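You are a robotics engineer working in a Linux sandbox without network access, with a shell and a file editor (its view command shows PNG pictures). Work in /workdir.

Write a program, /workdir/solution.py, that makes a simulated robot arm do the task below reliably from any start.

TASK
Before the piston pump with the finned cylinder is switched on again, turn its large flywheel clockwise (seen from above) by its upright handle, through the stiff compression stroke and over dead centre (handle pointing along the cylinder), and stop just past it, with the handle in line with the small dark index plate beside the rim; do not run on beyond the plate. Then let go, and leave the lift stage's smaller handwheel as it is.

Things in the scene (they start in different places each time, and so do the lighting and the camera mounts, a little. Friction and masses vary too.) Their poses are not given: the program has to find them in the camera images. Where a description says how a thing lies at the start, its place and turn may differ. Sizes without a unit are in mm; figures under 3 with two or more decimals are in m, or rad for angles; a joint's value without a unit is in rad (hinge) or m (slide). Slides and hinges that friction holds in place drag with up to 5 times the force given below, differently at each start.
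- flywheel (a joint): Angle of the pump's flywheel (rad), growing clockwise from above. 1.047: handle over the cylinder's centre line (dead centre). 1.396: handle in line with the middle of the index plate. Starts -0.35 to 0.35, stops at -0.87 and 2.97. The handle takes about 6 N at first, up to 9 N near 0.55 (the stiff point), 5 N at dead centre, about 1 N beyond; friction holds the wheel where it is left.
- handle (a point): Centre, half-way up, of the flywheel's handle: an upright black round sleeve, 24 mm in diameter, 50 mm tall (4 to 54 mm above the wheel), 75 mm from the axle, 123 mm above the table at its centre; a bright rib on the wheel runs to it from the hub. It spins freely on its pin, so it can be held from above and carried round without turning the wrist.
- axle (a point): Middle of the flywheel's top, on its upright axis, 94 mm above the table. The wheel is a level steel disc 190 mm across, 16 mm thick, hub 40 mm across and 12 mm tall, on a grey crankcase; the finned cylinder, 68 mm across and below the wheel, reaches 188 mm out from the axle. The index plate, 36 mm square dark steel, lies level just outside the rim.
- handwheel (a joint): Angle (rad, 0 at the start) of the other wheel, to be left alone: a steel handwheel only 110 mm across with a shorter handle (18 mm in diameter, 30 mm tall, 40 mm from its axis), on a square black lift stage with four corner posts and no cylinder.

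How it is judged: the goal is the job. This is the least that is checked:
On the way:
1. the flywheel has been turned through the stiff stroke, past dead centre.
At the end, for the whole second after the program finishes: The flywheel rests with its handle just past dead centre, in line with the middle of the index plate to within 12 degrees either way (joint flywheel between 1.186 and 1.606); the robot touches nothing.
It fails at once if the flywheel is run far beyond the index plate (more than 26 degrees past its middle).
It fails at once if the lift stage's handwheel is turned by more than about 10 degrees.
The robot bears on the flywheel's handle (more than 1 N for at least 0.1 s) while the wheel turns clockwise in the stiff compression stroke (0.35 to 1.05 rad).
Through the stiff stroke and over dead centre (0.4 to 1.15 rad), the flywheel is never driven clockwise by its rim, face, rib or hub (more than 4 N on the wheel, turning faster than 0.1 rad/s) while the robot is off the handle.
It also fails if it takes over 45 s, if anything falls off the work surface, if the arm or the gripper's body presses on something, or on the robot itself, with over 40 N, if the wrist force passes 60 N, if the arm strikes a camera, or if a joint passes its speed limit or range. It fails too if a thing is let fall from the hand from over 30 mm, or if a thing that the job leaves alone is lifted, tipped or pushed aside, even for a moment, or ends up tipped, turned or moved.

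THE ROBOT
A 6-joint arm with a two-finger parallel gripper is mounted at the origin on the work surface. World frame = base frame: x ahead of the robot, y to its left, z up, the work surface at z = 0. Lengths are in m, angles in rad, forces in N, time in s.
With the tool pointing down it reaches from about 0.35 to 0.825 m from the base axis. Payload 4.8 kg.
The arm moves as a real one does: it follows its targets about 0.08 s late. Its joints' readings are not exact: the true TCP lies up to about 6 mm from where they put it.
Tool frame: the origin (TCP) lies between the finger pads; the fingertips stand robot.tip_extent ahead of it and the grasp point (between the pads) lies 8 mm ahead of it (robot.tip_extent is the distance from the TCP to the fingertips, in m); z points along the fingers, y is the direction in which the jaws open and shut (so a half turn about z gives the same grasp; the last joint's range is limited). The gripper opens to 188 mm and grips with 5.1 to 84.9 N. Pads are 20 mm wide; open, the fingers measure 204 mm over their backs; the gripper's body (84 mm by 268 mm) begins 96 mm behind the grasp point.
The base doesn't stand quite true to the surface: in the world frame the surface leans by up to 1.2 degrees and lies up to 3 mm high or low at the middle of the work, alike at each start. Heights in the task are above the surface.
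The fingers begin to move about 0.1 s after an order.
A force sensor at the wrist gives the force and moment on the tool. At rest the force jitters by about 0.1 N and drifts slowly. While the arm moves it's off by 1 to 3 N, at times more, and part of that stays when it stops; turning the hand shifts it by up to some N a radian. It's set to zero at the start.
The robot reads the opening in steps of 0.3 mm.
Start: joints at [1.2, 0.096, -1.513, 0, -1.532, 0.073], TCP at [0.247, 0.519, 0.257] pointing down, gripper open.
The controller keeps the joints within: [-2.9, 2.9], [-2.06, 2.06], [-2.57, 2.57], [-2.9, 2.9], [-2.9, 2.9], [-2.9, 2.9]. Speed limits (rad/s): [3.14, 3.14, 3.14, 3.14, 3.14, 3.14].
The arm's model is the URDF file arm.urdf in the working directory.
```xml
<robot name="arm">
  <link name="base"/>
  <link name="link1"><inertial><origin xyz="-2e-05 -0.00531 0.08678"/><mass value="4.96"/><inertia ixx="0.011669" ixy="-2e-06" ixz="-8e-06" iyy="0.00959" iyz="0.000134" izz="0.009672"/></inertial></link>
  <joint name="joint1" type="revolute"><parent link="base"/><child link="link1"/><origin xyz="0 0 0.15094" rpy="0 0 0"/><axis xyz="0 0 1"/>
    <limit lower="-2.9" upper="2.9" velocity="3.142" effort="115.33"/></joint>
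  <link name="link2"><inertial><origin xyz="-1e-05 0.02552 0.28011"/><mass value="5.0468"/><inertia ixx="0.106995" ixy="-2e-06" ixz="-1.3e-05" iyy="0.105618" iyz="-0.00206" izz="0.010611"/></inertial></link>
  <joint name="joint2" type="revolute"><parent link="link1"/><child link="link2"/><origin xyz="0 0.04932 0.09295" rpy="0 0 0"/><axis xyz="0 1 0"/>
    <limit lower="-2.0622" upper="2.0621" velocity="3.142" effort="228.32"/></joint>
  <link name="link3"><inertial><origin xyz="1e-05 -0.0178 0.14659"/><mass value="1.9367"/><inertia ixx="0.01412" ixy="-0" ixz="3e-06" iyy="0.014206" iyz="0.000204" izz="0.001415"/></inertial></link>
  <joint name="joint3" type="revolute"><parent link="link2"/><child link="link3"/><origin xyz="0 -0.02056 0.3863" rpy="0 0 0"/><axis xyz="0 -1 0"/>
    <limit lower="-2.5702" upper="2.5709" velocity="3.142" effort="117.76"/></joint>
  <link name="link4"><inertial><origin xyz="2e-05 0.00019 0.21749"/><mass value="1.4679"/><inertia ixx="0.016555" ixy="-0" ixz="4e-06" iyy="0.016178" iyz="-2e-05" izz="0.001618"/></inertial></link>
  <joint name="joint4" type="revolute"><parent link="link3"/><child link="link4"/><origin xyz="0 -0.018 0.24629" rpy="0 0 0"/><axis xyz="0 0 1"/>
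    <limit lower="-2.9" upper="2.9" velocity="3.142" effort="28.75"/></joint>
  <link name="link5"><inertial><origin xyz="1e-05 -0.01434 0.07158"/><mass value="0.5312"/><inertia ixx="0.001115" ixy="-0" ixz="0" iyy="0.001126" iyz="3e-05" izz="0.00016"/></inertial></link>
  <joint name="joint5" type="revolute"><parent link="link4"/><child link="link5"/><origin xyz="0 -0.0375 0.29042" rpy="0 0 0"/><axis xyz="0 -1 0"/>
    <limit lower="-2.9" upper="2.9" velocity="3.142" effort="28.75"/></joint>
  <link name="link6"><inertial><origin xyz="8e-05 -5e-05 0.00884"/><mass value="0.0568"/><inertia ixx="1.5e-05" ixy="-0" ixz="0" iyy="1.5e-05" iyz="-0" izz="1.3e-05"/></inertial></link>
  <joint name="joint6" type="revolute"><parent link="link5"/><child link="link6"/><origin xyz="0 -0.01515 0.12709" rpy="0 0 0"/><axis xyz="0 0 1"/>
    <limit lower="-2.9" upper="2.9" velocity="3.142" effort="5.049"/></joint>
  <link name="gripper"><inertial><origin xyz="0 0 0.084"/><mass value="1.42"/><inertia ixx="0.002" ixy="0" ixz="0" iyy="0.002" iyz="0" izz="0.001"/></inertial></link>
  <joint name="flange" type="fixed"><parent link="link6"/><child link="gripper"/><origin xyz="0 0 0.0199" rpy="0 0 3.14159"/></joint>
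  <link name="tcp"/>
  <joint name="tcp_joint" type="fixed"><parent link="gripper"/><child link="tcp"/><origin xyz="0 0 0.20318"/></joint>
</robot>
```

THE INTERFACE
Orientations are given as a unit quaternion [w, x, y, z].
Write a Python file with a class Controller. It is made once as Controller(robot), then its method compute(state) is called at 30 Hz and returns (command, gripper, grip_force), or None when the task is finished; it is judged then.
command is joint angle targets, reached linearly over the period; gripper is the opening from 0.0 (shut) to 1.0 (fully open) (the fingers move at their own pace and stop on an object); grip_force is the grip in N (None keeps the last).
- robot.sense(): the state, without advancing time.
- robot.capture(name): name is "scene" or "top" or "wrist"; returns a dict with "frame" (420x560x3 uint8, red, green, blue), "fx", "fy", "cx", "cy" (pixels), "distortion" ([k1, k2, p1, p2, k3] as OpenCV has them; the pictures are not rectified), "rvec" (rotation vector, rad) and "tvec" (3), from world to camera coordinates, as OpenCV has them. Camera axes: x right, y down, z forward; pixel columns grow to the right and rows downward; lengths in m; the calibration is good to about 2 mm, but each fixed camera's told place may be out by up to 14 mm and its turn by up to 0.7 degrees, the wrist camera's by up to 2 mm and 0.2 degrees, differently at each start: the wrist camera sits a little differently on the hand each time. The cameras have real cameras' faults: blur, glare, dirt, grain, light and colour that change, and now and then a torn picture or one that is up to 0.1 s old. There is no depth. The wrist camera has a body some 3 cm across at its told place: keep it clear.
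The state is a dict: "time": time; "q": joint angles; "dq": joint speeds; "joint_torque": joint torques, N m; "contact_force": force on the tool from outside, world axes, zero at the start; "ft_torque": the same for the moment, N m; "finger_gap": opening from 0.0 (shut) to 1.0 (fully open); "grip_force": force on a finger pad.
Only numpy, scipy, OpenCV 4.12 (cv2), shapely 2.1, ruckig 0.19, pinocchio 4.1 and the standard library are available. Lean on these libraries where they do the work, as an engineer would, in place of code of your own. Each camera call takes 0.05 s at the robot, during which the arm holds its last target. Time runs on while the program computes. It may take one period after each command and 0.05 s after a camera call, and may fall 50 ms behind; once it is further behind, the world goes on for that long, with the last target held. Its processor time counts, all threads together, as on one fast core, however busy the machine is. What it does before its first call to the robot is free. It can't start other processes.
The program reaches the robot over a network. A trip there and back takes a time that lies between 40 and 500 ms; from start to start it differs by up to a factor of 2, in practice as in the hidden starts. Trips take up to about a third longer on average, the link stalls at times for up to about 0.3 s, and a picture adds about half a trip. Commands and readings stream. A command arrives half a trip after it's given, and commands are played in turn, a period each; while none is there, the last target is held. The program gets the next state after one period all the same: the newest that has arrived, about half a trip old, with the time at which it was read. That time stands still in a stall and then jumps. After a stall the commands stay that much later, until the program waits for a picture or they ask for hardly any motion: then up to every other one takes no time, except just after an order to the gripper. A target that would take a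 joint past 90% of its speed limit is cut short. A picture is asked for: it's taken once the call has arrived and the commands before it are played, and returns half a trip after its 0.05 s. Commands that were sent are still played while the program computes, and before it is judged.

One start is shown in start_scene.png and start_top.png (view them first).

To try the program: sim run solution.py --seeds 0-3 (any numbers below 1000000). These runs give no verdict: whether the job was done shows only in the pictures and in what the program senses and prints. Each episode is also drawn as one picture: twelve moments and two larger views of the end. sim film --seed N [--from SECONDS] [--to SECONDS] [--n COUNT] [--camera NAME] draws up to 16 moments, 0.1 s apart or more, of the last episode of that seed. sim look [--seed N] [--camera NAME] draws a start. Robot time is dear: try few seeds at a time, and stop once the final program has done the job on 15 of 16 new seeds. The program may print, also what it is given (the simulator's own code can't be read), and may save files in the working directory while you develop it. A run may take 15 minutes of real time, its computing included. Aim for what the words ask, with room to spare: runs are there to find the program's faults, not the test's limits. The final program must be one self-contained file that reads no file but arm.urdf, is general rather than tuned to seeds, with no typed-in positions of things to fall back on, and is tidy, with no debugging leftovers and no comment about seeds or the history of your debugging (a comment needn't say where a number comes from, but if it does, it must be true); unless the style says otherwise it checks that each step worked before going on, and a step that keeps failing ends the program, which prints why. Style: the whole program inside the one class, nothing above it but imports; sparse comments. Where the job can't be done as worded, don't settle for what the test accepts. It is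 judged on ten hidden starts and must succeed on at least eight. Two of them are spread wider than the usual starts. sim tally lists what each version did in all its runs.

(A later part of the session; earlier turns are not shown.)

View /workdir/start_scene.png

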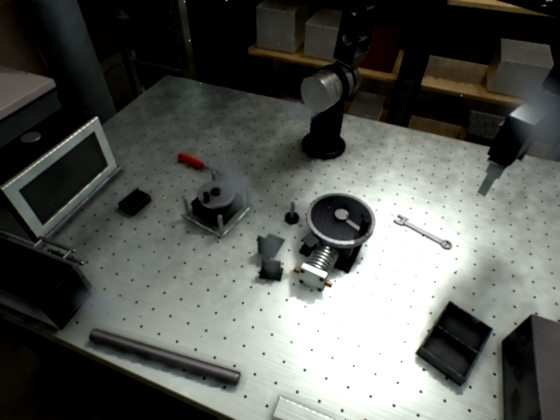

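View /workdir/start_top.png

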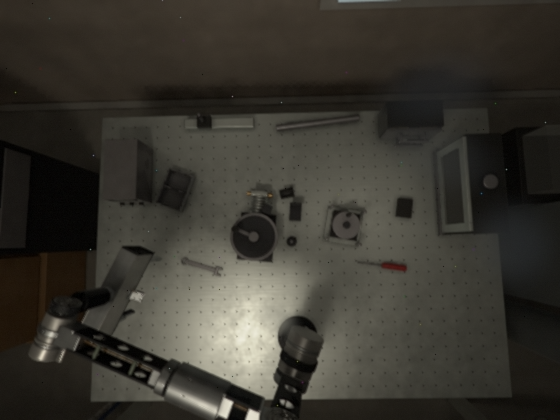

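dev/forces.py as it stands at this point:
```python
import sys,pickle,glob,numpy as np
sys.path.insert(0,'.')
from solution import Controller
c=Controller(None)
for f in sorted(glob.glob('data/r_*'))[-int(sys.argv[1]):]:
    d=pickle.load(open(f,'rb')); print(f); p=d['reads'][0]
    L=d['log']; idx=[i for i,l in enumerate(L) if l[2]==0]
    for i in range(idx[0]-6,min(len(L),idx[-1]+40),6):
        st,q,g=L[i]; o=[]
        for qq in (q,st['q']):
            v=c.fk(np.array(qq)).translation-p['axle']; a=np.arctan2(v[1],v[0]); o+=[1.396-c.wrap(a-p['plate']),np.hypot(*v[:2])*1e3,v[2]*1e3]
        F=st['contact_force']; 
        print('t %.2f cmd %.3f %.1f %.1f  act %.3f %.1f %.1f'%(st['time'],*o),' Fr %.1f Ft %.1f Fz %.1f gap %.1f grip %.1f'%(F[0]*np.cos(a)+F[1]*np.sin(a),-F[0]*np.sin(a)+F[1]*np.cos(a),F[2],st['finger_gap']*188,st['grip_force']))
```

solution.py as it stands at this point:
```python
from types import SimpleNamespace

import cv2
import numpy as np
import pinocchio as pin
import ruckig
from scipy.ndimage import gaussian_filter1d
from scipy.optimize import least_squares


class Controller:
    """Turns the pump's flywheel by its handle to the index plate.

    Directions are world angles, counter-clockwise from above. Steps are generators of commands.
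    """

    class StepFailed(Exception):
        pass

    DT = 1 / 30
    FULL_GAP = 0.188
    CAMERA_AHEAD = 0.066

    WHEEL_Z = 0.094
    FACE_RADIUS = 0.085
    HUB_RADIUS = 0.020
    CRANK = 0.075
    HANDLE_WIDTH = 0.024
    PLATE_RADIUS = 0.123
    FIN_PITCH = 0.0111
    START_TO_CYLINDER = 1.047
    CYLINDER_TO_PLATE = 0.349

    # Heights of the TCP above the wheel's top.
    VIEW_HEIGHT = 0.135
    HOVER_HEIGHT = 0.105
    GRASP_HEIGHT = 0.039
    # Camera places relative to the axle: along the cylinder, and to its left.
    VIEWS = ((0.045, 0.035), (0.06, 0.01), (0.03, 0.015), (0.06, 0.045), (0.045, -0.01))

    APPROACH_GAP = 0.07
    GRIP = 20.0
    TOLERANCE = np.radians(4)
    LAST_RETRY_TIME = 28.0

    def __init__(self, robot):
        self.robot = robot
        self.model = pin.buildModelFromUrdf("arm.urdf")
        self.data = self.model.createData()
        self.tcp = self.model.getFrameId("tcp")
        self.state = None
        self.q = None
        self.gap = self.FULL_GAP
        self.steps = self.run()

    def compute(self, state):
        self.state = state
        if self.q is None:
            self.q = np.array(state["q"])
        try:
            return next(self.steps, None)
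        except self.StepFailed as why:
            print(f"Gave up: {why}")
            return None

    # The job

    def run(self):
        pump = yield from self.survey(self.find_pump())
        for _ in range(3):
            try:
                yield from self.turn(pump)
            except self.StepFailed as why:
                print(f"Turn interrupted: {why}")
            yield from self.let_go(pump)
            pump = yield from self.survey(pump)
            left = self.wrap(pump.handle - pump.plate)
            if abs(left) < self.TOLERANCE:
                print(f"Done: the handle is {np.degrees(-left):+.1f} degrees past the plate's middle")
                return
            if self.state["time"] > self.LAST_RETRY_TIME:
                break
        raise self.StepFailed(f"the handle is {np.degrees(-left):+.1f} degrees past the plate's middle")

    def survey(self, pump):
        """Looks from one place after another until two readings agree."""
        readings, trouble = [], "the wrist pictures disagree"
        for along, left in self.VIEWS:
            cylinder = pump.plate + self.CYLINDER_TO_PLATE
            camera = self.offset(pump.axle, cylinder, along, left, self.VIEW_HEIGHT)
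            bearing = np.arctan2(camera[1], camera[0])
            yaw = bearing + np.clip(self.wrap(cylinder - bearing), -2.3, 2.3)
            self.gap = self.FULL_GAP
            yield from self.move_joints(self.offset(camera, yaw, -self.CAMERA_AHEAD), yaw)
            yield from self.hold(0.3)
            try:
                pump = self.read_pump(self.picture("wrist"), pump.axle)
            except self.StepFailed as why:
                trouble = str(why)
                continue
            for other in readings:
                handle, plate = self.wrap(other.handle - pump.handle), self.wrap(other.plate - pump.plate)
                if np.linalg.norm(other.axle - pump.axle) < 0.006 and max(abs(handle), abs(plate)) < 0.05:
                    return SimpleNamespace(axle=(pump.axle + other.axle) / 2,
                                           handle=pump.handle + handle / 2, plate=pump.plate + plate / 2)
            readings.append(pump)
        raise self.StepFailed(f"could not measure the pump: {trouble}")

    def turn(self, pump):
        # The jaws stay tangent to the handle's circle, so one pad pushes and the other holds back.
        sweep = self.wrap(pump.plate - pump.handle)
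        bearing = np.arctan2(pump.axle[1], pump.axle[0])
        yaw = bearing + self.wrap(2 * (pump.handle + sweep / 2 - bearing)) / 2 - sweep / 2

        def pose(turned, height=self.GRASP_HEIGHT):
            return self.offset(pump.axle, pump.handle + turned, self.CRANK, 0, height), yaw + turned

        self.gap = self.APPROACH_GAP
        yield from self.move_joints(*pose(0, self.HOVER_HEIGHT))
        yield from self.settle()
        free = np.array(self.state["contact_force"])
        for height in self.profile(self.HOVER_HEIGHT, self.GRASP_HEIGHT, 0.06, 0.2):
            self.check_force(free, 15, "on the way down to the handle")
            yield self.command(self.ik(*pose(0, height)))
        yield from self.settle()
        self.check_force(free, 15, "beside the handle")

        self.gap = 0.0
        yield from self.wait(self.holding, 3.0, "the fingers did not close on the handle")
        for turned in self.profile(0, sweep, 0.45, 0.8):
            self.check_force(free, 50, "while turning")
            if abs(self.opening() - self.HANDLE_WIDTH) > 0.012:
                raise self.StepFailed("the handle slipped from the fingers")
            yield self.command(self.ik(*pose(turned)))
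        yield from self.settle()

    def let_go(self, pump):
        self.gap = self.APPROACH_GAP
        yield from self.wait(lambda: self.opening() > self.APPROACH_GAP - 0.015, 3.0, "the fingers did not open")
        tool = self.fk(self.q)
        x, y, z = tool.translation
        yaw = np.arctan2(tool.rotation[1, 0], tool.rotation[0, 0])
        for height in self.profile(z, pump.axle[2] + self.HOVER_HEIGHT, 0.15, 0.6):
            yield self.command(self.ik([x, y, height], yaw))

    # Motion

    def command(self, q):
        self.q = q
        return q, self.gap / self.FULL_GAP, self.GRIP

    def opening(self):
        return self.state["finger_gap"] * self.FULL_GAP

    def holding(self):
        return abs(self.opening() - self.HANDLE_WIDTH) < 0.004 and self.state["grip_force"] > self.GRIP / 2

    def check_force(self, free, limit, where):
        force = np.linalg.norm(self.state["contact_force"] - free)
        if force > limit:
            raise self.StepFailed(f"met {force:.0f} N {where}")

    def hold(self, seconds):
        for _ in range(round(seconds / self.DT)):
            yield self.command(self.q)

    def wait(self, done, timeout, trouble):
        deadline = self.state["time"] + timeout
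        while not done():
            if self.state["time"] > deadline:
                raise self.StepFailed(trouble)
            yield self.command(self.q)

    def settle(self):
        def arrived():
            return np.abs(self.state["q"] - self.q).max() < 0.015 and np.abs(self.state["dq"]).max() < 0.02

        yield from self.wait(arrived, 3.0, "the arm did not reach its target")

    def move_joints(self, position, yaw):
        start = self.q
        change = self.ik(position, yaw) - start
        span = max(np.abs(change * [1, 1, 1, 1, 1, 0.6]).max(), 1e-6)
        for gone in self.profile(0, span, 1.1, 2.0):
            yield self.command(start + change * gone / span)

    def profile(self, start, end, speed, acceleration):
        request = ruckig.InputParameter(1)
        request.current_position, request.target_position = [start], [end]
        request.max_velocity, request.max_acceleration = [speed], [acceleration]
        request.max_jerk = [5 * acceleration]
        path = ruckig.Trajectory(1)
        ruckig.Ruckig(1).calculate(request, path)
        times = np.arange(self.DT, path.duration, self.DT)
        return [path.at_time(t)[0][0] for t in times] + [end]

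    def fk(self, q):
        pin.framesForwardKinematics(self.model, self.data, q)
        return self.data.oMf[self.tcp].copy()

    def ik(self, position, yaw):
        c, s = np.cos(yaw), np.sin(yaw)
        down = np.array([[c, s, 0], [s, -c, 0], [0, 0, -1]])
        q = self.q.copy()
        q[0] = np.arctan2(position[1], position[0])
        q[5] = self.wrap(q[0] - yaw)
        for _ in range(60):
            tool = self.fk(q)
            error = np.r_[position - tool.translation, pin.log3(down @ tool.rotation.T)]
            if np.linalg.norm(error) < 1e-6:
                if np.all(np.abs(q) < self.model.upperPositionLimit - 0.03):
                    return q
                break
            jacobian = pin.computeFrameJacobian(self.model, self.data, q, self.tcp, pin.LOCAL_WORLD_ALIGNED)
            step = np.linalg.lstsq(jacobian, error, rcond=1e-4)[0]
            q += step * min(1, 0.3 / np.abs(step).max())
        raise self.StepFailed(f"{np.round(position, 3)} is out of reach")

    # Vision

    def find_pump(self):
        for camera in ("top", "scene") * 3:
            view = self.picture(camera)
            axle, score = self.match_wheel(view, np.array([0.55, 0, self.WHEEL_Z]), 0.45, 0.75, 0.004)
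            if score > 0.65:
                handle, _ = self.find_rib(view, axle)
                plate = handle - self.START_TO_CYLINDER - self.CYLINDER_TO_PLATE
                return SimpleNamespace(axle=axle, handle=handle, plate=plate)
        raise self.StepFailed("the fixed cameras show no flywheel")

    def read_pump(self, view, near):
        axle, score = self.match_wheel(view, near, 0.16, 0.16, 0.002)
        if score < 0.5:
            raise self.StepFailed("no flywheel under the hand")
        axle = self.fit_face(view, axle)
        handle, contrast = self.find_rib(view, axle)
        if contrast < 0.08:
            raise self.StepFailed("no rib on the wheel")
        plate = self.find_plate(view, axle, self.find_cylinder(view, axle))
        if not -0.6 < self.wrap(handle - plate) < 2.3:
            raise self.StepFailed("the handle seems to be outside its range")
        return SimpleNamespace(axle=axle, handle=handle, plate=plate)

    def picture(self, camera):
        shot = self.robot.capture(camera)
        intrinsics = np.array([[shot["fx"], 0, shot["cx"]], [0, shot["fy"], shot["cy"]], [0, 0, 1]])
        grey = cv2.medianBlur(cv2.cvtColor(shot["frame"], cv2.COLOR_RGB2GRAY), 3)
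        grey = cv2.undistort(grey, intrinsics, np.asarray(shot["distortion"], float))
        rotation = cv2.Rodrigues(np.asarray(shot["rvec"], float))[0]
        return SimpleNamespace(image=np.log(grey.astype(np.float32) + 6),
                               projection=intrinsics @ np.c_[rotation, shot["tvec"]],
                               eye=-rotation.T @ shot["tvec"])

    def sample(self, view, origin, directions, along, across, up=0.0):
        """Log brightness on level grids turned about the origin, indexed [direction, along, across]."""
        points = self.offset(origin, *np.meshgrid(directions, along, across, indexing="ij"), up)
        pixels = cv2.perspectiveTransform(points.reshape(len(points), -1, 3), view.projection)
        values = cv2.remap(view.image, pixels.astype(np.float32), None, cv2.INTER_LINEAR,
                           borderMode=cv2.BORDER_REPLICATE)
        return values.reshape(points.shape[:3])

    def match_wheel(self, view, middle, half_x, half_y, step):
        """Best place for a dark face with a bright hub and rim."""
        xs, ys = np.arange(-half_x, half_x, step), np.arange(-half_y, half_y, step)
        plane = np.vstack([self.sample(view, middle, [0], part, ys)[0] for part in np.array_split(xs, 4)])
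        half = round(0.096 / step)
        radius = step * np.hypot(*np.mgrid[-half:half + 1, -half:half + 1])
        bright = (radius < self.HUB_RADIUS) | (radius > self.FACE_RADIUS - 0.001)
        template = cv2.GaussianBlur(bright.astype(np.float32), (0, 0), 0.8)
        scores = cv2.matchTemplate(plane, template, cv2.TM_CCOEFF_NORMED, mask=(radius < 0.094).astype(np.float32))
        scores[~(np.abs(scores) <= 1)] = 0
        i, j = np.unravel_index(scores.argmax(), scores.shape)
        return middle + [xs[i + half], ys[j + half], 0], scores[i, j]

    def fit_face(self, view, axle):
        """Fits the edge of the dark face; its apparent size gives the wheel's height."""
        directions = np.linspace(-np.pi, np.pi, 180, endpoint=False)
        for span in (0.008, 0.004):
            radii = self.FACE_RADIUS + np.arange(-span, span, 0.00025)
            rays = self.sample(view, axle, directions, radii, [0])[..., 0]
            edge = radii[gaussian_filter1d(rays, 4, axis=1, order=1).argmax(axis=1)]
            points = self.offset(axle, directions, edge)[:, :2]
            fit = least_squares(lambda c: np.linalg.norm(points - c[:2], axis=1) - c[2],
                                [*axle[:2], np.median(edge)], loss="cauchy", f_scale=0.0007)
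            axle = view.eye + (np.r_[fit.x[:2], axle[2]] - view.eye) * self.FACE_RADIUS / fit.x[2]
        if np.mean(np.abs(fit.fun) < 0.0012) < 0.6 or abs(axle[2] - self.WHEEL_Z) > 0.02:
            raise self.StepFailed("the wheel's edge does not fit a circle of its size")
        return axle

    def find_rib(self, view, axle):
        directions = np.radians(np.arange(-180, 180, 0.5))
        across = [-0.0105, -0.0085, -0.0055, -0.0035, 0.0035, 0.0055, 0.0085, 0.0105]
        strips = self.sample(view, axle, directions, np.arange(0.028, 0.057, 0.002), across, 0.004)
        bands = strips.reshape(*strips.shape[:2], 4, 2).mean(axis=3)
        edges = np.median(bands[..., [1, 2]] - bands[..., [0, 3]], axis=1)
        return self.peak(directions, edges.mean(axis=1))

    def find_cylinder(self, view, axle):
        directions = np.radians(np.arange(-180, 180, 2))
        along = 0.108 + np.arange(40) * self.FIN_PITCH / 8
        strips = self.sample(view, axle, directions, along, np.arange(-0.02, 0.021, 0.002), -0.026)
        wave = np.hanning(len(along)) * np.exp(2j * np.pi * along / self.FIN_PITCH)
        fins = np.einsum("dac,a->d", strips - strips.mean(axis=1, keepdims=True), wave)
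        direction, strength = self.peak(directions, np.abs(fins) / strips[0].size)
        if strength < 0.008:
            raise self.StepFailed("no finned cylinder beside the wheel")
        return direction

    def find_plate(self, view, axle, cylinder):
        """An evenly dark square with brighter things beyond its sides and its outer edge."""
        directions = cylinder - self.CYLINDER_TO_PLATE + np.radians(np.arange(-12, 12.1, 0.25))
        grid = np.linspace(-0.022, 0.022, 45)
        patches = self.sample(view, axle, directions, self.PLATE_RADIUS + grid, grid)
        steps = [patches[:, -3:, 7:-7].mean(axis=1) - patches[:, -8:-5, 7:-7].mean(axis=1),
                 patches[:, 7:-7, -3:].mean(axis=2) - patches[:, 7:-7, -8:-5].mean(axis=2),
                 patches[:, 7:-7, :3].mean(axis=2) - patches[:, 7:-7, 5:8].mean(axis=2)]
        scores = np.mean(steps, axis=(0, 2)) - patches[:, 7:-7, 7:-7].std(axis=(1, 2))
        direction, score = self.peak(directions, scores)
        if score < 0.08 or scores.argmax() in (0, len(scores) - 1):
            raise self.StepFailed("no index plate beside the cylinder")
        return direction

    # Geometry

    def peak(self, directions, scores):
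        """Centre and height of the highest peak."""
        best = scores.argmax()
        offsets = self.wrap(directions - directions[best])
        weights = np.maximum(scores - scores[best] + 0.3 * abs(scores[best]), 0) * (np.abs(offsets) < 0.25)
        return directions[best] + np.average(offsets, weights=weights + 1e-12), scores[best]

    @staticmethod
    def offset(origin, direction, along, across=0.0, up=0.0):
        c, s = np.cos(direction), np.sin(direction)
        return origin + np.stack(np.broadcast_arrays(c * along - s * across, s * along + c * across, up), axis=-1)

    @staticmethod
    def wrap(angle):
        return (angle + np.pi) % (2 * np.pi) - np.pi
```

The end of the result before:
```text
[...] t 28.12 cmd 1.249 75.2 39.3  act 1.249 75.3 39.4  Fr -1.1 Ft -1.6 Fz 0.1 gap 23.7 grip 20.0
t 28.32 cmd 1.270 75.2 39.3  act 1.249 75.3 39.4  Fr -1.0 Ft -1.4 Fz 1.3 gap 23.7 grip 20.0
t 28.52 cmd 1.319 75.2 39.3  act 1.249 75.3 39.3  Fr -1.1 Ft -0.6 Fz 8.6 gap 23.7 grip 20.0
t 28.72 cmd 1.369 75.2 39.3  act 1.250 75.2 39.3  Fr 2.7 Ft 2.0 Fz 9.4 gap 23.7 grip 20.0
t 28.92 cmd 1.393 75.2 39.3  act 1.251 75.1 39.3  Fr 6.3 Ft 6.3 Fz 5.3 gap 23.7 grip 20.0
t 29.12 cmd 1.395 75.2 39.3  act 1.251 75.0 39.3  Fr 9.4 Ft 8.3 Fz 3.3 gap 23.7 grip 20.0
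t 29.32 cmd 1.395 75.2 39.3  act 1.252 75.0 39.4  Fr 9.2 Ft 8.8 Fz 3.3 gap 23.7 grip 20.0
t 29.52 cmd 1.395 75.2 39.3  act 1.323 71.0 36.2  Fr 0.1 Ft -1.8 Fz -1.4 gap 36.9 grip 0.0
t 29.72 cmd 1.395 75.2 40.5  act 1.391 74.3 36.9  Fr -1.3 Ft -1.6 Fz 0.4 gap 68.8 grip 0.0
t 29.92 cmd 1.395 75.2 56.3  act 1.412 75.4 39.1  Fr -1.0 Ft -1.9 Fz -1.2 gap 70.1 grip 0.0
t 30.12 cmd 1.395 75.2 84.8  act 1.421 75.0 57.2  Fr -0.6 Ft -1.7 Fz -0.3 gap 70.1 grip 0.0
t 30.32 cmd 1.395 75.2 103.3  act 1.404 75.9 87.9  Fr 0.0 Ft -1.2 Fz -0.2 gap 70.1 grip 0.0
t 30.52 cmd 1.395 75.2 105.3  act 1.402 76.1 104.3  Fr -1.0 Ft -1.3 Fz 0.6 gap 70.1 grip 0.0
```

```bash
cd /workdir; cat > dev/joints.py <<'E'
import sys,pickle,glob,numpy as np,pinocchio as pin
sys.path.insert(0,'.')
from solution import Controller
np.set_printoptions(precision=1,suppress=True,linewidth=200,formatter={'float':lambda x:'%6.1f'%x})
c=Controller(None)
for f,ts in zip(sorted(glob.glob('data/r_*'))[:2],([6.8,7.3,7.6,7.8,8,9,10,11,11.6,11.8,12,12.1,12.2,12.3,12.4,18.3,18.7,19,19.3,19.6,19.7,19.8,19.9,20,20.1],[6.2,6.8,7.2,7.4,7.6,7.8,8.5,10.5,13.2,13.45,13.5,13.55,13.6,13.7,13.8])):
    d=pickle.load(open(f,'rb')); L=d['log']; T=np.array([l[0]['time'] for l in L]); s0=L[np.argmin(abs(T-ts[0]))][0]
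    for t in ts:
        i=np.argmin(abs(T-t)); st=L[i][0]; q=L[i-4][1]
        J=pin.computeFrameJacobian(c.model,c.data,np.array(st['q']),c.tcp,pin.LOCAL_WORLD_ALIGNED)
        W=np.r_[st['contact_force']-s0['contact_force'],st['ft_torque']-s0['ft_torque']]
        g=pin.computeGeneralizedGravity(c.model,c.data,np.array(st['q']))
        print('%5.2f'%T[i],'dq mrad',(q-st['q'])*1e3,'tau-g',st['joint_torque']-g,'W',W)
    print()
E
python3 dev/joints.py
```

View /workdir/pics/film_6_2.png

```text
 6.80 dq mrad [  -0.0    0.0   -0.1    0.4    0.3    0.0] tau-g [   3.9    9.8   -5.5    1.1    0.7    0.1] W [   0.0    0.0    0.0    0.0    0.0    0.0]
 7.30 dq mrad [  -0.7   -0.1   -0.4   -0.8   -3.5   -0.9] tau-g [   3.7    9.9   -5.7    0.6   -1.1    0.1] W [   4.0   -0.8   -0.9   -0.1   -0.9    0.0]
 7.60 dq mrad [  -0.1    1.4    1.2   -0.4   -1.9    0.4] tau-g [   4.1   14.3   -0.8    0.3   -1.8    0.1] W [   2.5   -0.3    9.0   -0.0   -0.6    0.0]
 7.80 dq mrad [   2.1    2.2    2.1   -0.3    6.2    2.7] tau-g [   4.5   14.9   -0.4    0.3   -0.6    0.1] W [  -1.1   -1.0   12.1   -0.1   -0.0    0.0]
 8.00 dq mrad [   3.3    3.1    3.3    0.6   16.8    5.0] tau-g [   5.1   16.2    0.6    0.3    1.4    0.2] W [  -8.2   -1.1   16.6   -0.1    1.4    0.0]
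 9.00 dq mrad [  -4.4    3.4    3.2   -0.5   21.9    5.2] tau-g [  -4.2   17.4    0.2    0.4    3.4    0.1] W [  -9.5   -1.1   16.8    0.2    1.5    0.0]
10.00 dq mrad [ -11.5    3.5    2.8   -1.5   21.5    5.0] tau-g [  -6.3   18.7   -0.3    0.4    3.1    0.2] W [ -10.1    2.6   18.6    1.0    1.7    0.0]
11.00 dq mrad [ -13.7    2.8    1.1   -4.9   15.6    4.7] tau-g [  -8.4   18.2   -2.1   -0.7    1.3    0.1] W [  -4.2    3.7   15.4    1.6    0.1   -0.0]
11.60 dq mrad [ -11.7    2.3    0.4   -3.8    8.7    2.8] tau-g [  -6.0   18.1   -2.5   -0.7    0.4    0.1] W [  -4.2    0.8   14.4    0.8   -0.1    0.0]
11.79 dq mrad [ -11.3    2.1    0.2   -3.6    8.2    1.4] tau-g [  -5.9   18.2   -2.5   -0.6    0.3    0.1] W [  -3.6    0.4   14.2    0.7   -0.1    0.0]
11.99 dq mrad [ -11.2    2.0    0.6   -3.3    7.7    0.5] tau-g [  -6.0   18.2   -2.4   -0.6    0.3    0.1] W [  -3.3   -1.6    5.1    0.1    0.0    0.0]
12.10 dq mrad [  -9.1   -0.4    1.3   -3.3    4.4    0.4] tau-g [  -4.4   12.2   -1.5   -1.1    0.9    0.1] W [  -3.0   -1.8    1.3   -0.0   -0.0    0.0]
12.20 dq mrad [  -6.4   -0.9    1.6   -2.3    3.5    0.2] tau-g [  -4.2   11.0   -0.3   -0.9    0.8    0.2] W [  -4.0   -1.9    0.9   -0.0    0.0    0.0]
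12.30 dq mrad [  -3.8   -0.9    1.8   -1.4    1.9    0.1] tau-g [  -4.0   10.9    1.2   -1.0    0.8    0.1] W [  -3.8   -2.3    0.4   -0.0    0.0    0.0]
12.40 dq mrad [  -1.8   -1.7    3.2   -0.8   -0.3    0.1] tau-g [  -4.0    3.0    6.4   -0.9   -0.4    0.1] W [  -3.9   -2.8    0.2   -0.0    0.0    0.0]
18.31 dq mrad [  -0.1    0.1   -0.1    0.1   -0.1   -0.1] tau-g [   3.2   10.9   -5.7   -0.2    0.7   -0.1] W [  -3.3   -3.0    0.7   -0.0   -0.0    0.0]
18.71 dq mrad [   1.8    0.0   -0.2    1.4   -1.5   -2.6] tau-g [   3.0   11.1   -5.7    0.2   -0.1   -0.2] W [  -1.8   -5.4   -0.0   -0.8   -0.3    0.0]
19.01 dq mrad [  -1.7    1.5    1.6    1.1   -1.1    3.9] tau-g [  -3.8   15.4    0.0    0.7   -0.9    0.2] W [  -4.0   -3.5    8.8   -0.3    0.1    0.0]
19.30 dq mrad [ -10.0    2.3    2.6    0.7    3.5    6.3] tau-g [  -4.5   16.1   -0.0    0.7   -0.7    0.1] W [  -3.8   -2.1   10.1    0.1    0.0    0.0]
19.61 dq mrad [ -12.1    1.9    2.0    0.0    5.6    0.3] tau-g [  -5.8   16.1   -0.1    0.7   -0.7    0.2] W [  -3.9   -0.0   10.5    0.5   -0.0    0.0]
19.70 dq mrad [ -12.1    1.8    2.0    0.1    5.6   -0.1] tau-g [  -5.7   16.2   -0.0    0.7   -0.7    0.1] W [  -3.9   -0.1   10.5    0.5   -0.0    0.0]
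19.80 dq mrad [ -11.3   -0.0    3.4    0.4    3.1    0.1] tau-g [  -4.1    7.3    0.5    0.7   -0.6    0.1] W [  -3.4   -3.3   -1.3   -0.1    0.0    0.0]
19.91 dq mrad [  -8.6   -0.3    3.0    0.4   -1.4   -0.0] tau-g [  -4.3   12.1    2.8    0.8   -0.3    0.2] W [  -0.8   -2.7   -0.9   -0.1   -0.3    0.0]
20.01 dq mrad [  -5.5   -0.3    2.9    0.4   -1.0    0.0] tau-g [  -4.1   11.5    4.8    0.8   -0.3    0.1] W [  -3.2   -2.6    0.2   -0.0   -0.1    0.0]
20.11 dq mrad [  -2.9   -0.7    3.2    0.3   -1.8    0.0] tau-g [  -4.1    8.7    6.1    0.9   -0.8    0.1] W [  -4.3   -2.2   -0.3   -0.0    0.0    0.0]

 6.19 dq mrad [  -0.1    0.1   -0.4    0.1    0.7    0.0] tau-g [   3.6   11.6   -5.5    1.1    0.7    0.1] W [   0.0    0.0    0.0    0.0    0.0    0.0]
 6.78 dq mrad [  -0.0    0.0   -0.1    4.1   -0.9   -4.7] tau-g [   3.2   11.9   -5.8    1.9    0.2    0.2] W [   2.3   -2.3   -1.2   -0.6   -0.5    0.0]
 7.19 dq mrad [  -4.0    2.1    2.4    0.0   -0.8    8.4] tau-g [  -3.7   17.6    0.5    1.8   -0.5    0.1] W [   0.2   -1.0    9.7   -0.4   -0.1   -0.0]
 7.38 dq mrad [  -8.6    2.8    2.8   -7.1    2.0   17.3] tau-g [  -4.5   17.6    0.1    1.2   -0.8    0.1] W [  -0.8    0.5    9.8   -0.2   -0.0    0.0]
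 7.59 dq mrad [ -15.6    2.7    2.0  -13.0    5.3   18.9] tau-g [ -10.0   18.2   -0.5   -0.7   -0.7    0.1] W [  -2.9    6.8   11.4    1.4    0.6   -0.0]
 7.79 dq mrad [ -20.5    2.7    1.3  -22.6    6.8   21.7] tau-g [ -16.7   18.8   -0.9   -3.5   -0.6    0.2] W [  -7.2   15.8   12.0    3.3    1.3   -0.0]
 8.49 dq mrad [ -22.7   -3.7   -7.0  -23.9   -1.2   21.8] tau-g [ -17.1   -3.9  -12.9   -3.5   -0.3    0.2] W [  -1.9   16.3   11.8    3.7    0.4   -0.0]
10.49 dq mrad [  -8.8   -5.7   -8.0   -9.8  -16.0    4.2] tau-g [  -4.0   -7.6  -14.7    0.0   -4.8    0.2] W [  15.3    2.9    3.0    0.6   -3.8   -0.0]
13.19 dq mrad [  -8.8   -5.7   -8.0   -9.7  -16.0    4.1] tau-g [  -4.0   -7.6  -14.7    0.0   -4.8    0.2] W [  15.4    2.8    3.1    0.6   -3.8   -0.0]
13.46 dq mrad [  -8.8   -5.7   -8.0   -9.8  -16.0    4.1] tau-g [  -4.0   -7.6  -14.7    0.1   -4.8    0.2] W [  15.4    2.8    3.2    0.6   -3.8   -0.0]
13.49 dq mrad [  -9.0   -5.6   -7.7  -12.3  -12.1    4.0] tau-g [  -4.0   -7.6  -14.3   -0.6   -3.0    0.2] W [   1.4    8.5    8.7    1.6   -0.9   -0.0]
13.56 dq mrad [ -11.3   -6.3   -2.3  -11.2   -1.5    3.4] tau-g [  -5.3   -8.1   -3.4   -0.5   -0.7    0.2] W [  -1.7    1.0   -1.7    0.0    0.0   -0.0]
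13.59 dq mrad [  -9.3   -6.2   -0.6  -10.9    3.2    3.2] tau-g [  -4.0  -10.9   -3.1   -1.1   -0.7    0.1] W [  -2.4   -1.3   -2.7   -0.1    0.0    0.0]
13.69 dq mrad [  -3.6   -5.2   -0.1   -7.7    3.3    2.1] tau-g [  -4.0  -13.0   -5.3   -0.9   -0.5    0.1] W [  -1.1   -0.1   -0.4   -0.0   -0.0   -0.0]
13.79 dq mrad [   1.1   -3.4    0.0   -4.5   -0.7    1.3] tau-g [  -2.7  -11.3   -5.8   -0.8   -0.5    0.1] W [  -1.5   -1.2   -0.2   -0.1    0.0   -0.0]
```

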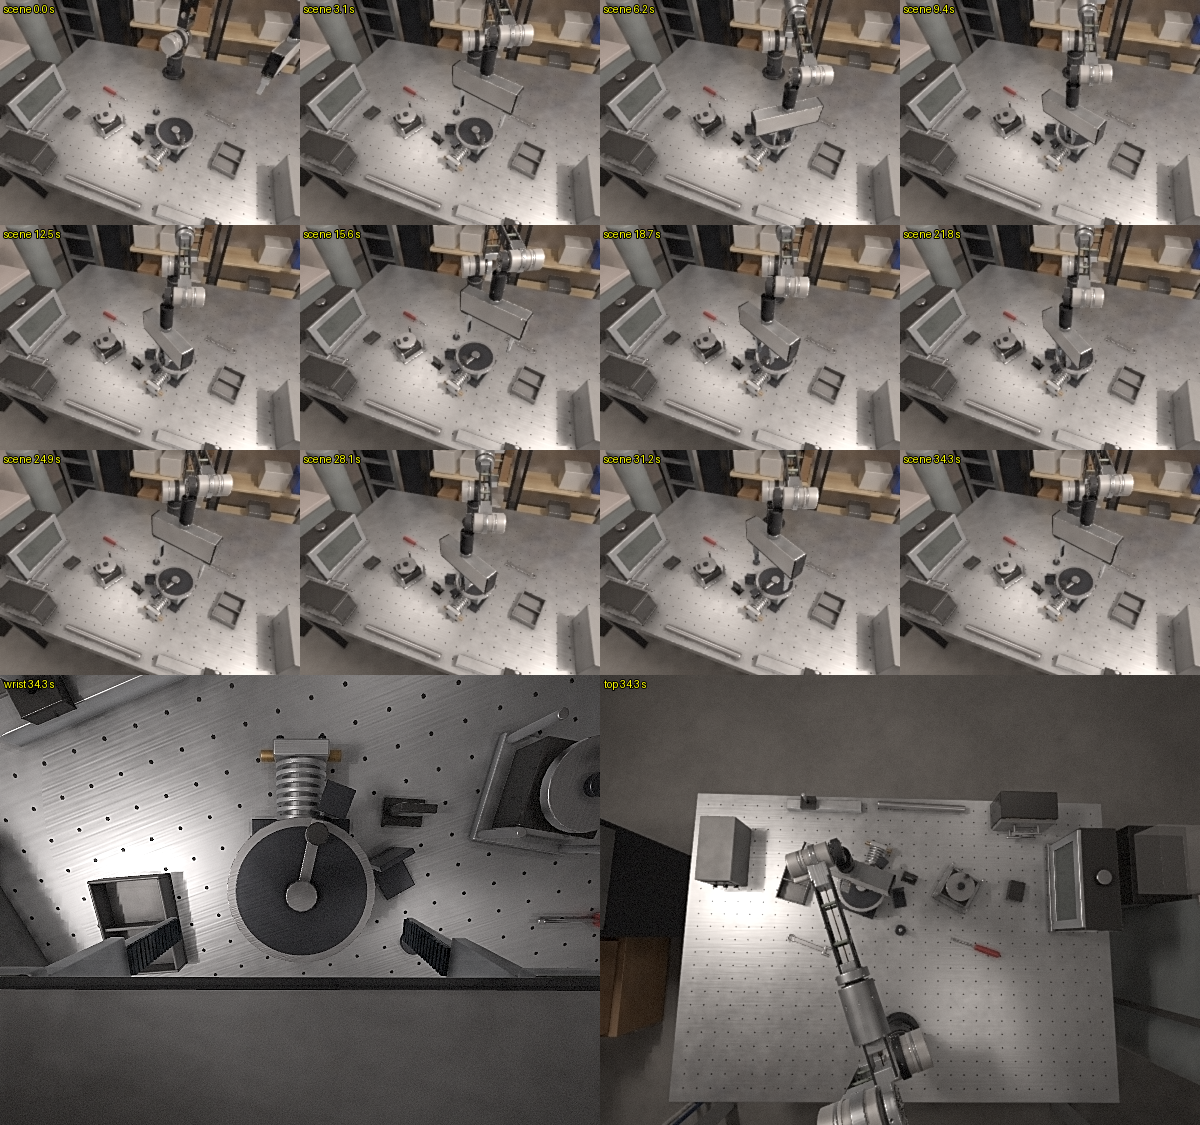

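```bash
cd /workdir; python3 - <<'E'
s=open('solution.py').read()
a=s.index('        self.gap = 0.0\n'); b=s.index('        tool = self.fk(self.q)\n        x, y, z')
s=s[:a]+'''        self.gap = 0.0
        yield from self.wait(self.holding, 3.0, "the fingers did not close on the handle")
        yield from self.hold(0.2)
        goal = self.crank_direction(pump) + sweep

        def carry(turned):
            self.check_force(free, 50, "while turning")
            if abs(self.opening() - self.HANDLE_WIDTH) > 0.012:
                raise self.StepFailed("the handle slipped from the fingers")
            return self.command(self.ik(*pose(turned)))

        for turned in self.profile(0, sweep, 0.45, 0.8):
            yield carry(turned)
        # The arm gives under load, so the target leads on until the measured hand has arrived.
        sense, lead = np.sign(sweep), 0.0
        while (left := sense * self.wrap(goal - self.crank_direction(pump))) > 0.015:
            lead += np.clip(0.9 * left, 0.06, 0.2) * self.DT
            if lead > self.MAX_LEAD:
                raise self.StepFailed("the wheel does not follow")
            yield carry(sweep + sense * lead)

    def let_go(self, pump):
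        # Unload the arm first, or it springs forward as the fingers open.
        yield from self.hold(0.2)
        yield from self.wait(self.still, 3.0, "the arm did not come to rest")
        yield from self.move_joints(np.array(self.state["q"]), 0.3)
        self.gap = self.APPROACH_GAP
        yield from self.wait(lambda: self.opening() > self.APPROACH_GAP - 0.015, 3.0, "the fingers did not open")
'''+s[b:]
s=s.replace('''    def holding(self):''','''    def crank_direction(self, pump):
        x, y, _ = self.fk(np.array(self.state["q"])).translation - pump.axle
        return np.arctan2(y, x)

    def still(self):
        return np.abs(self.state["dq"]).max() < 0.02

    def holding(self):''')
a=s.index('    def settle(self)'); b=s.index('    def profile(')
s=s[:a]+'''    def settle(self):
        yield from self.wait(lambda: self.still() and np.abs(self.state["q"] - self.q).max() < 0.015,
                             3.0, "the arm did not reach its target")

    def move_joints(self, target, speed=1.1):
        start = self.q
        change = target - start
        span = max(np.abs(change * [1, 1, 1, 1, 1, 0.6]).max(), 1e-6)
        for gone in self.profile(0, span, speed, 2 * speed):
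            yield self.command(start + change * gone / span)

'''+s[b:]
s=s.replace('self.move_joints(self.offset(camera, yaw, -self.CAMERA_AHEAD), yaw)','self.move_joints(self.ik(self.offset(camera, yaw, -self.CAMERA_AHEAD), yaw))')
s=s.replace('self.move_joints(*pose(0, self.HOVER_HEIGHT))','self.move_joints(self.ik(*pose(0, self.HOVER_HEIGHT)))')
s=s.replace('GRIP = 20.0\n','GRIP = 30.0\n    MAX_LEAD = 0.5\n').replace('LAST_RETRY_TIME = 28.0','LAST_RETRY_TIME = 27.0')
open('solution.py','w').write(s)
E
sed -i 's/for i in range(idx\[0\]-6,min(len(L),idx\[-1\]+40),6)/for i in range(idx[0]-6,min(len(L),idx[-1]+30),9)/' dev/forces.py
cat solution.py dev/tail.py > dev/logged.py; sim run dev/logged.py --seeds 2-3; python3 dev/forces.py 2
```

```text
seed 2: ran (17.38 s)
  peaks (forces smoothed over 0.04 s; joint_speed as a share of its limit): {'wrist_N': 24.34, 'joint_speed': 0.48}
  printed:
      read t=1.8 [0.5554 0.1526 0.0911] handle 35.3 plate -38.6 joint 0.107
      read t=3.0 [0.5555 0.1528 0.0911] handle 35.4 plate -38.7 joint 0.102
      read t=14.9 [0.5558 0.1524 0.0913] handle -40.2 plate -38.6 joint 1.424
      read t=15.9 [0.5554 0.1528 0.0912] handle -40.2 plate -38.7 joint 1.422
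    Done: the handle is +1.6 degrees past the plate's middle
seed 3: ran (19.54 s)
  peaks (forces smoothed over 0.04 s; joint_speed as a share of its limit): {'wrist_N': 25.37, 'joint_speed': 0.57}
  printed:
      read t=2.6 [ 0.6054 -0.3032  0.0942] handle 87.2 plate -8.4 joint -0.274
      read t=3.8 [ 0.6046 -0.3031  0.0937] handle 87.0 plate -8.6 joint -0.272
      read t=17.0 [ 0.6052 -0.3031  0.0942] handle -8.2 plate -8.5 joint 1.391
      read t=18.1 [ 0.6046 -0.303   0.0939] handle -8.6 plate -8.6 joint 1.396
    Done: the handle is -0.1 degrees past the plate's middle
seed 2 drawn, picture: /workdir/pics/film_8_2.png
seed 3 drawn, picture: /workdir/pics/film_8_3.png
2 run
data/r_1799221564642.pkl
t 5.88 cmd 0.104 75.0 39.8  act 0.103 74.9 45.1  Fr -0.8 Ft -1.1 Fz -0.0 gap 70.1 grip 0.0
t 6.18 cmd 0.104 75.0 39.0  act 0.104 75.0 39.1  Fr -0.5 Ft -0.1 Fz 0.0 gap 70.1 grip 0.0
t 6.48 cmd 0.104 75.0 39.0  act 0.109 75.1 39.1  Fr -0.2 Ft 3.9 Fz -0.8 gap 26.1 grip 7.4
t 6.78 cmd 0.105 75.0 39.0  act 0.124 75.0 39.2  Fr -0.0 Ft -3.2 Fz -1.3 gap 23.4 grip 30.0
t 7.08 cmd 0.142 75.0 39.0  act 0.123 75.1 39.2  Fr -1.1 Ft -4.9 Fz 0.8 gap 23.4 grip 30.0
t 7.38 cmd 0.248 75.0 39.0  act 0.125 75.0 39.1  Fr -1.1 Ft -0.2 Fz 10.3 gap 23.4 grip 30.0
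t 7.68 cmd 0.383 75.0 39.0  act 0.127 75.0 39.0  Fr -0.0 Ft 5.6 Fz 11.1 gap 23.4 grip 30.1
t 7.98 cmd 0.518 75.0 39.0  act 0.146 74.9 39.0  Fr 2.5 Ft 17.2 Fz 12.4 gap 23.4 grip 30.1
t 8.28 cmd 0.653 75.0 39.0  act 0.276 75.1 39.1  Fr 0.5 Ft 16.8 Fz 12.3 gap 23.4 grip 30.1
t 8.58 cmd 0.788 75.0 39.0  act 0.404 75.1 39.1  Fr 3.0 Ft 16.3 Fz 11.2 gap 23.4 grip 30.1
t 8.88 cmd 0.923 75.0 39.0  act 0.535 75.0 39.2  Fr 6.6 Ft 17.1 Fz 9.9 gap 23.4 grip 30.1
t 9.18 cmd 1.058 75.0 39.0  act 0.671 74.9 39.2  Fr 11.9 Ft 17.0 Fz 5.6 gap 23.4 grip 30.1
t 9.48 cmd 1.193 75.0 39.0  act 0.817 74.8 39.3  Fr 15.4 Ft 16.2 Fz 2.6 gap 23.4 grip 30.1
t 9.78 cmd 1.320 75.0 39.0  act 0.990 74.7 39.3  Fr 14.8 Ft 11.2 Fz 2.4 gap 23.4 grip 30.1
t 10.08 cmd 1.388 75.0 39.0  act 1.126 74.6 39.3  Fr 16.3 Ft 10.7 Fz 1.3 gap 23.4 grip 30.0
t 10.38 cmd 1.408 75.0 39.0  act 1.220 74.6 39.3  Fr 11.9 Ft 9.6 Fz 3.6 gap 23.4 grip 30.0
t 10.68 cmd 1.456 75.0 39.0  act 1.264 74.6 39.2  Fr 10.9 Ft 9.7 Fz 3.9 gap 23.4 grip 30.0
t 10.98 cmd 1.487 75.0 39.0  act 1.329 74.6 39.2  Fr 9.1 Ft 8.7 Fz 5.0 gap 23.4 grip 30.0
t 11.28 cmd 1.506 75.0 39.0  act 1.364 74.5 39.1  Fr 8.5 Ft 8.5 Fz 5.3 gap 23.4 grip 30.0
t 11.58 cmd 1.524 75.0 39.0  act 1.388 74.5 39.1  Fr 8.8 Ft 8.4 Fz 4.3 gap 23.4 grip 30.0
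t 11.88 cmd 1.534 75.0 39.0  act 1.411 74.5 39.1  Fr 8.6 Ft 8.2 Fz 5.0 gap 23.4 grip 30.0
t 12.18 cmd 1.482 74.7 39.1  act 1.418 74.5 39.1  Fr 8.2 Ft 8.2 Fz 5.0 gap 23.4 grip 30.0
t 12.48 cmd 1.418 74.5 39.1  act 1.417 74.6 39.1  Fr 3.0 Ft 1.4 Fz 9.4 gap 23.4 grip 30.0
t 12.78 cmd 1.418 74.5 39.1  act 1.416 67.6 37.4  Fr -3.8 Ft -4.6 Fz 2.2 gap 42.0 grip 0.0
t 13.08 cmd 1.418 74.5 48.5  act 1.417 71.7 37.5  Fr -1.1 Ft -1.3 Fz -0.8 gap 69.8 grip 0.0
t 13.38 cmd 1.418 74.5 89.0  act 1.420 73.9 59.4  Fr -0.5 Ft -1.5 Fz -1.3 gap 70.1 grip 0.0
data/r_1799221566305.pkl
t 6.80 cmd -0.273 75.0 39.8  act -0.275 74.8 43.7  Fr -0.0 Ft 0.3 Fz -0.8 gap 70.1 grip 0.0
t 7.10 cmd -0.273 75.0 39.0  act -0.273 74.8 39.1  Fr -0.0 Ft 0.5 Fz -0.1 gap 70.1 grip 0.0
t 7.32 cmd -0.273 75.0 39.0  act -0.273 74.8 39.1  Fr -0.1 Ft 0.5 Fz -0.3 gap 37.9 grip 0.0
t 7.70 cmd -0.272 75.0 39.0  act -0.259 74.7 39.1  Fr -0.1 Ft -2.5 Fz -1.6 gap 23.4 grip 29.9
t 8.00 cmd -0.236 75.0 39.0  act -0.259 74.8 39.0  Fr 0.4 Ft -3.3 Fz 4.5 gap 23.4 grip 29.9
t 8.30 cmd -0.129 75.0 39.0  act -0.257 74.7 38.9  Fr 2.0 Ft 1.7 Fz 9.7 gap 23.7 grip 30.0
t 8.60 cmd 0.006 75.0 39.0  act -0.224 74.6 38.8  Fr 7.3 Ft 15.3 Fz 18.0 gap 23.7 grip 30.2
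t 8.90 cmd 0.141 75.0 39.0  act -0.082 74.5 39.0  Fr 7.1 Ft 15.5 Fz 17.4 gap 23.7 grip 30.2
t 9.20 cmd 0.276 75.0 39.0  act 0.056 74.6 39.1  Fr 4.5 Ft 16.2 Fz 18.0 gap 23.7 grip 30.2
t 9.50 cmd 0.411 75.0 39.0  act 0.188 74.7 39.2  Fr 0.6 Ft 15.6 Fz 19.0 gap 23.7 grip 30.1
t 9.80 cmd 0.546 75.0 39.0  act 0.320 74.7 39.3  Fr 1.3 Ft 17.3 Fz 18.5 gap 23.7 grip 30.1
t 10.10 cmd 0.681 75.0 39.0  act 0.451 74.6 39.4  Fr 1.2 Ft 17.1 Fz 18.0 gap 23.7 grip 30.1
t 10.40 cmd 0.816 75.0 39.0  act 0.581 74.5 39.5  Fr 0.6 Ft 17.5 Fz 17.5 gap 23.7 grip 30.0
t 10.69 cmd 0.951 75.0 39.0  act 0.708 74.3 39.6  Fr -0.1 Ft 16.7 Fz 17.7 gap 23.7 grip 30.0
t 11.00 cmd 1.086 75.0 39.0  act 0.846 74.1 39.7  Fr 0.7 Ft 15.1 Fz 16.7 gap 23.7 grip 30.0
t 11.30 cmd 1.221 75.0 39.0  act 0.972 73.9 39.8  Fr 0.2 Ft 14.3 Fz 15.0 gap 23.7 grip 29.9
t 11.59 cmd 1.340 75.0 39.0  act 1.112 73.7 39.9  Fr 1.4 Ft 11.7 Fz 14.0 gap 23.4 grip 29.9
t 11.90 cmd 1.393 75.0 39.0  act 1.229 73.5 39.9  Fr 2.8 Ft 9.9 Fz 13.1 gap 23.4 grip 29.9
t 12.20 cmd 1.409 75.0 39.0  act 1.265 73.5 39.9  Fr 2.4 Ft 9.3 Fz 12.4 gap 23.4 grip 29.9
t 12.50 cmd 1.445 75.0 39.0  act 1.295 73.4 39.9  Fr 2.9 Ft 9.2 Fz 12.3 gap 23.4 grip 29.9
t 12.79 cmd 1.471 75.0 39.0  act 1.329 73.4 39.9  Fr 2.4 Ft 9.0 Fz 12.5 gap 23.4 grip 29.9
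t 13.10 cmd 1.489 75.0 39.0  act 1.354 73.3 40.0  Fr 2.2 Ft 8.9 Fz 12.1 gap 23.4 grip 29.9
t 13.39 cmd 1.507 75.0 39.0  act 1.373 73.3 40.0  Fr 2.2 Ft 8.7 Fz 12.0 gap 23.4 grip 29.9
t 13.70 cmd 1.525 75.0 39.0  act 1.393 73.3 40.0  Fr 1.9 Ft 8.8 Fz 12.3 gap 23.4 grip 29.9
t 14.00 cmd 1.519 74.9 39.1  act 1.406 73.3 40.0  Fr 1.6 Ft 8.6 Fz 12.4 gap 23.4 grip 29.9
t 14.29 cmd 1.408 73.3 40.0  act 1.405 73.3 39.9  Fr 1.3 Ft 6.4 Fz 12.4 gap 23.4 grip 29.9
t 14.59 cmd 1.406 73.3 40.0  act 1.407 72.6 39.5  Fr 2.1 Ft -0.7 Fz 3.0 gap 25.4 grip 0.0
t 14.90 cmd 1.406 73.3 42.3  act 1.484 71.2 37.5  Fr 3.1 Ft -3.6 Fz -0.7 gap 69.4 grip 0.0
t 15.20 cmd 1.406 73.3 75.8  act 1.342 72.8 47.7  Fr 0.3 Ft 0.1 Fz -0.9 gap 70.1 grip 0.0
```

View /workdir/pics/film_8_3.png

```bash
cd /workdir; for s in 6 19 27 21; do sim run dev/logged.py --seeds $s-$s; done
```

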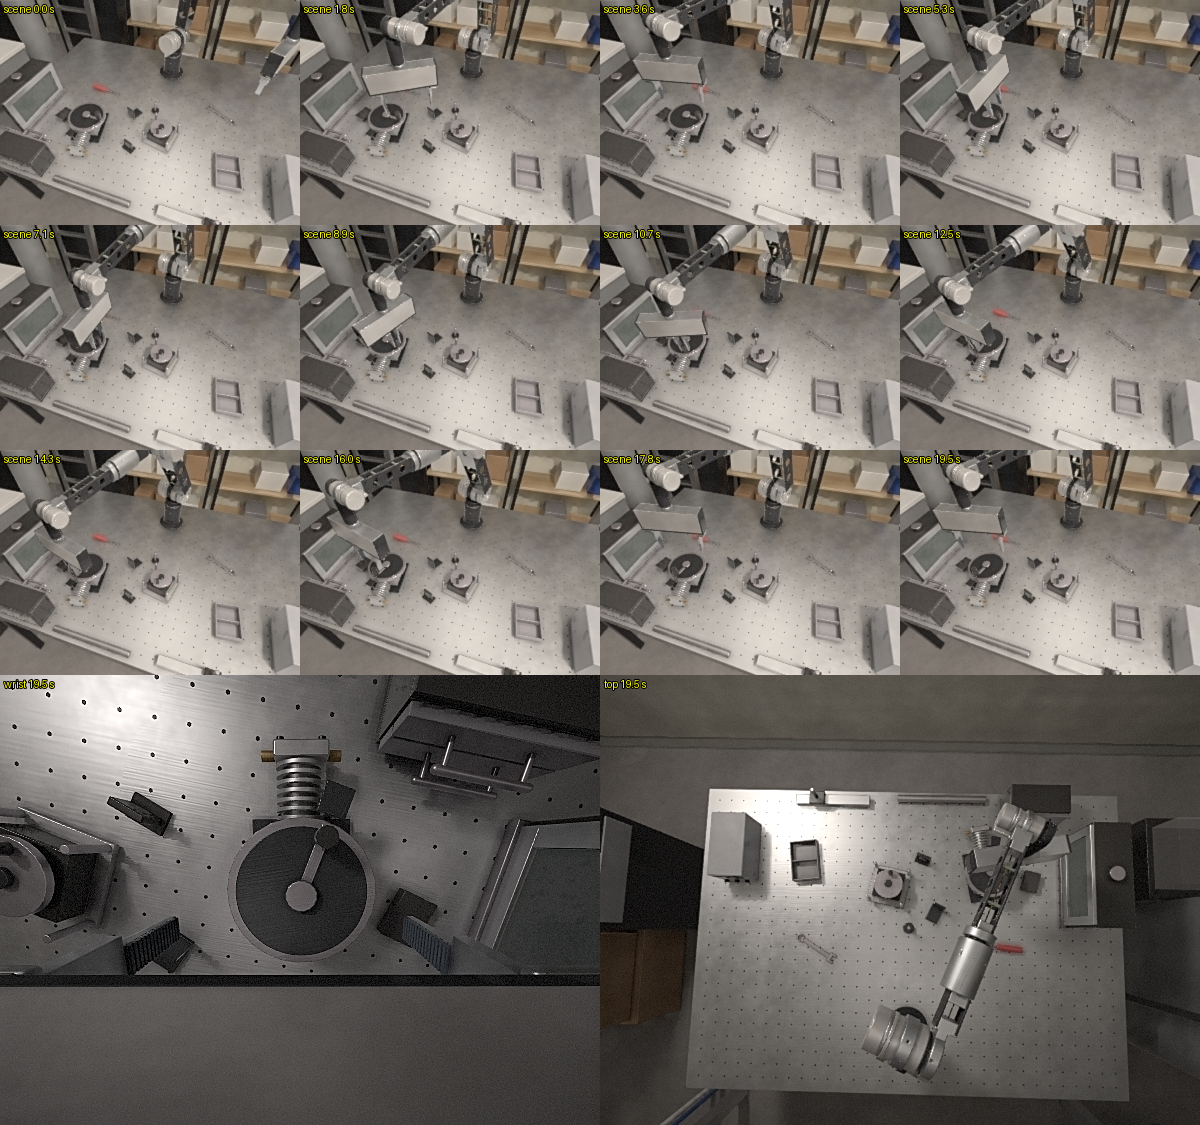

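```text
seed 6: ran (18.01 s)
  peaks (forces smoothed over 0.04 s; joint_speed as a share of its limit): {'wrist_N': 16.47, 'joint_speed': 0.57}
  printed:
      read t=1.6 [0.4469 0.2546 0.0922] handle 75.9 plate -19.6 joint -0.270
      read t=2.8 [0.4459 0.2546 0.0919] handle 76.0 plate -19.6 joint -0.272
      read t=15.5 [0.4464 0.2545 0.0921] handle -20.3 plate -19.5 joint 1.409
      read t=16.5 [0.446  0.2546 0.092 ] handle -20.5 plate -19.7 joint 1.409
    Done: the handle is +0.8 degrees past the plate's middle
seed 6 drawn, picture: /workdir/pics/film_9_6.png
1 run
seed 19: ran (17.78 s)
  peaks (forces smoothed over 0.04 s; joint_speed as a share of its limit): {'wrist_N': 18.49, 'joint_speed': 0.41}
  printed:
      read t=2.4 [ 0.4756 -0.2889  0.0921] handle 15.1 plate -48.3 joint 0.290
      read t=3.9 [ 0.4753 -0.2885  0.0919] handle 15.0 plate -48.2 joint 0.293
      read t=15.4 [ 0.4756 -0.2889  0.0922] handle -47.3 plate -48.3 joint 1.379
      read t=16.4 [ 0.4752 -0.2886  0.0918] handle -47.3 plate -48.1 joint 1.381
    Done: the handle is -0.9 degrees past the plate's middle
seed 19 drawn, picture: /workdir/pics/film_10_19.png
1 run
seed 27: ran (18.32 s)
  peaks (forces smoothed over 0.04 s; joint_speed as a share of its limit): {'wrist_N': 25.49, 'joint_speed': 0.39}
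  printed:
      read t=2.5 [ 0.397  -0.2313  0.0898] handle 6.3 plate -56.6 joint 0.299
      read t=3.8 [ 0.3973 -0.2314  0.0898] handle 6.2 plate -56.7 joint 0.299
      read t=15.8 [ 0.3976 -0.2319  0.09  ] handle -56.5 plate -56.6 joint 1.396
      read t=16.8 [ 0.3972 -0.2314  0.0896] handle -56.8 plate -56.7 joint 1.399
    Done: the handle is +0.1 degrees past the plate's middle
seed 27 drawn, picture: /workdir/pics/film_11_27.png
1 run
seed 21: ran (17.25 s)
  peaks (forces smoothed over 0.04 s; joint_speed as a share of its limit): {'wrist_N': 21.94, 'joint_speed': 0.48}
  printed:
      read t=1.8 [0.6038 0.2285 0.0928] handle 34.6 plate -38.9 joint 0.115
      read t=3.0 [0.6037 0.229  0.0927] handle 34.3 plate -38.9 joint 0.118
      read t=14.8 [0.6042 0.2287 0.0928] handle -38.2 plate -39.0 joint 1.382
      read t=15.8 [0.6038 0.229  0.0928] handle -38.4 plate -38.9 joint 1.387
    Done: the handle is -0.7 degrees past the plate's middle
seed 21 drawn, picture: /workdir/pics/film_12_21.png
1 run
```

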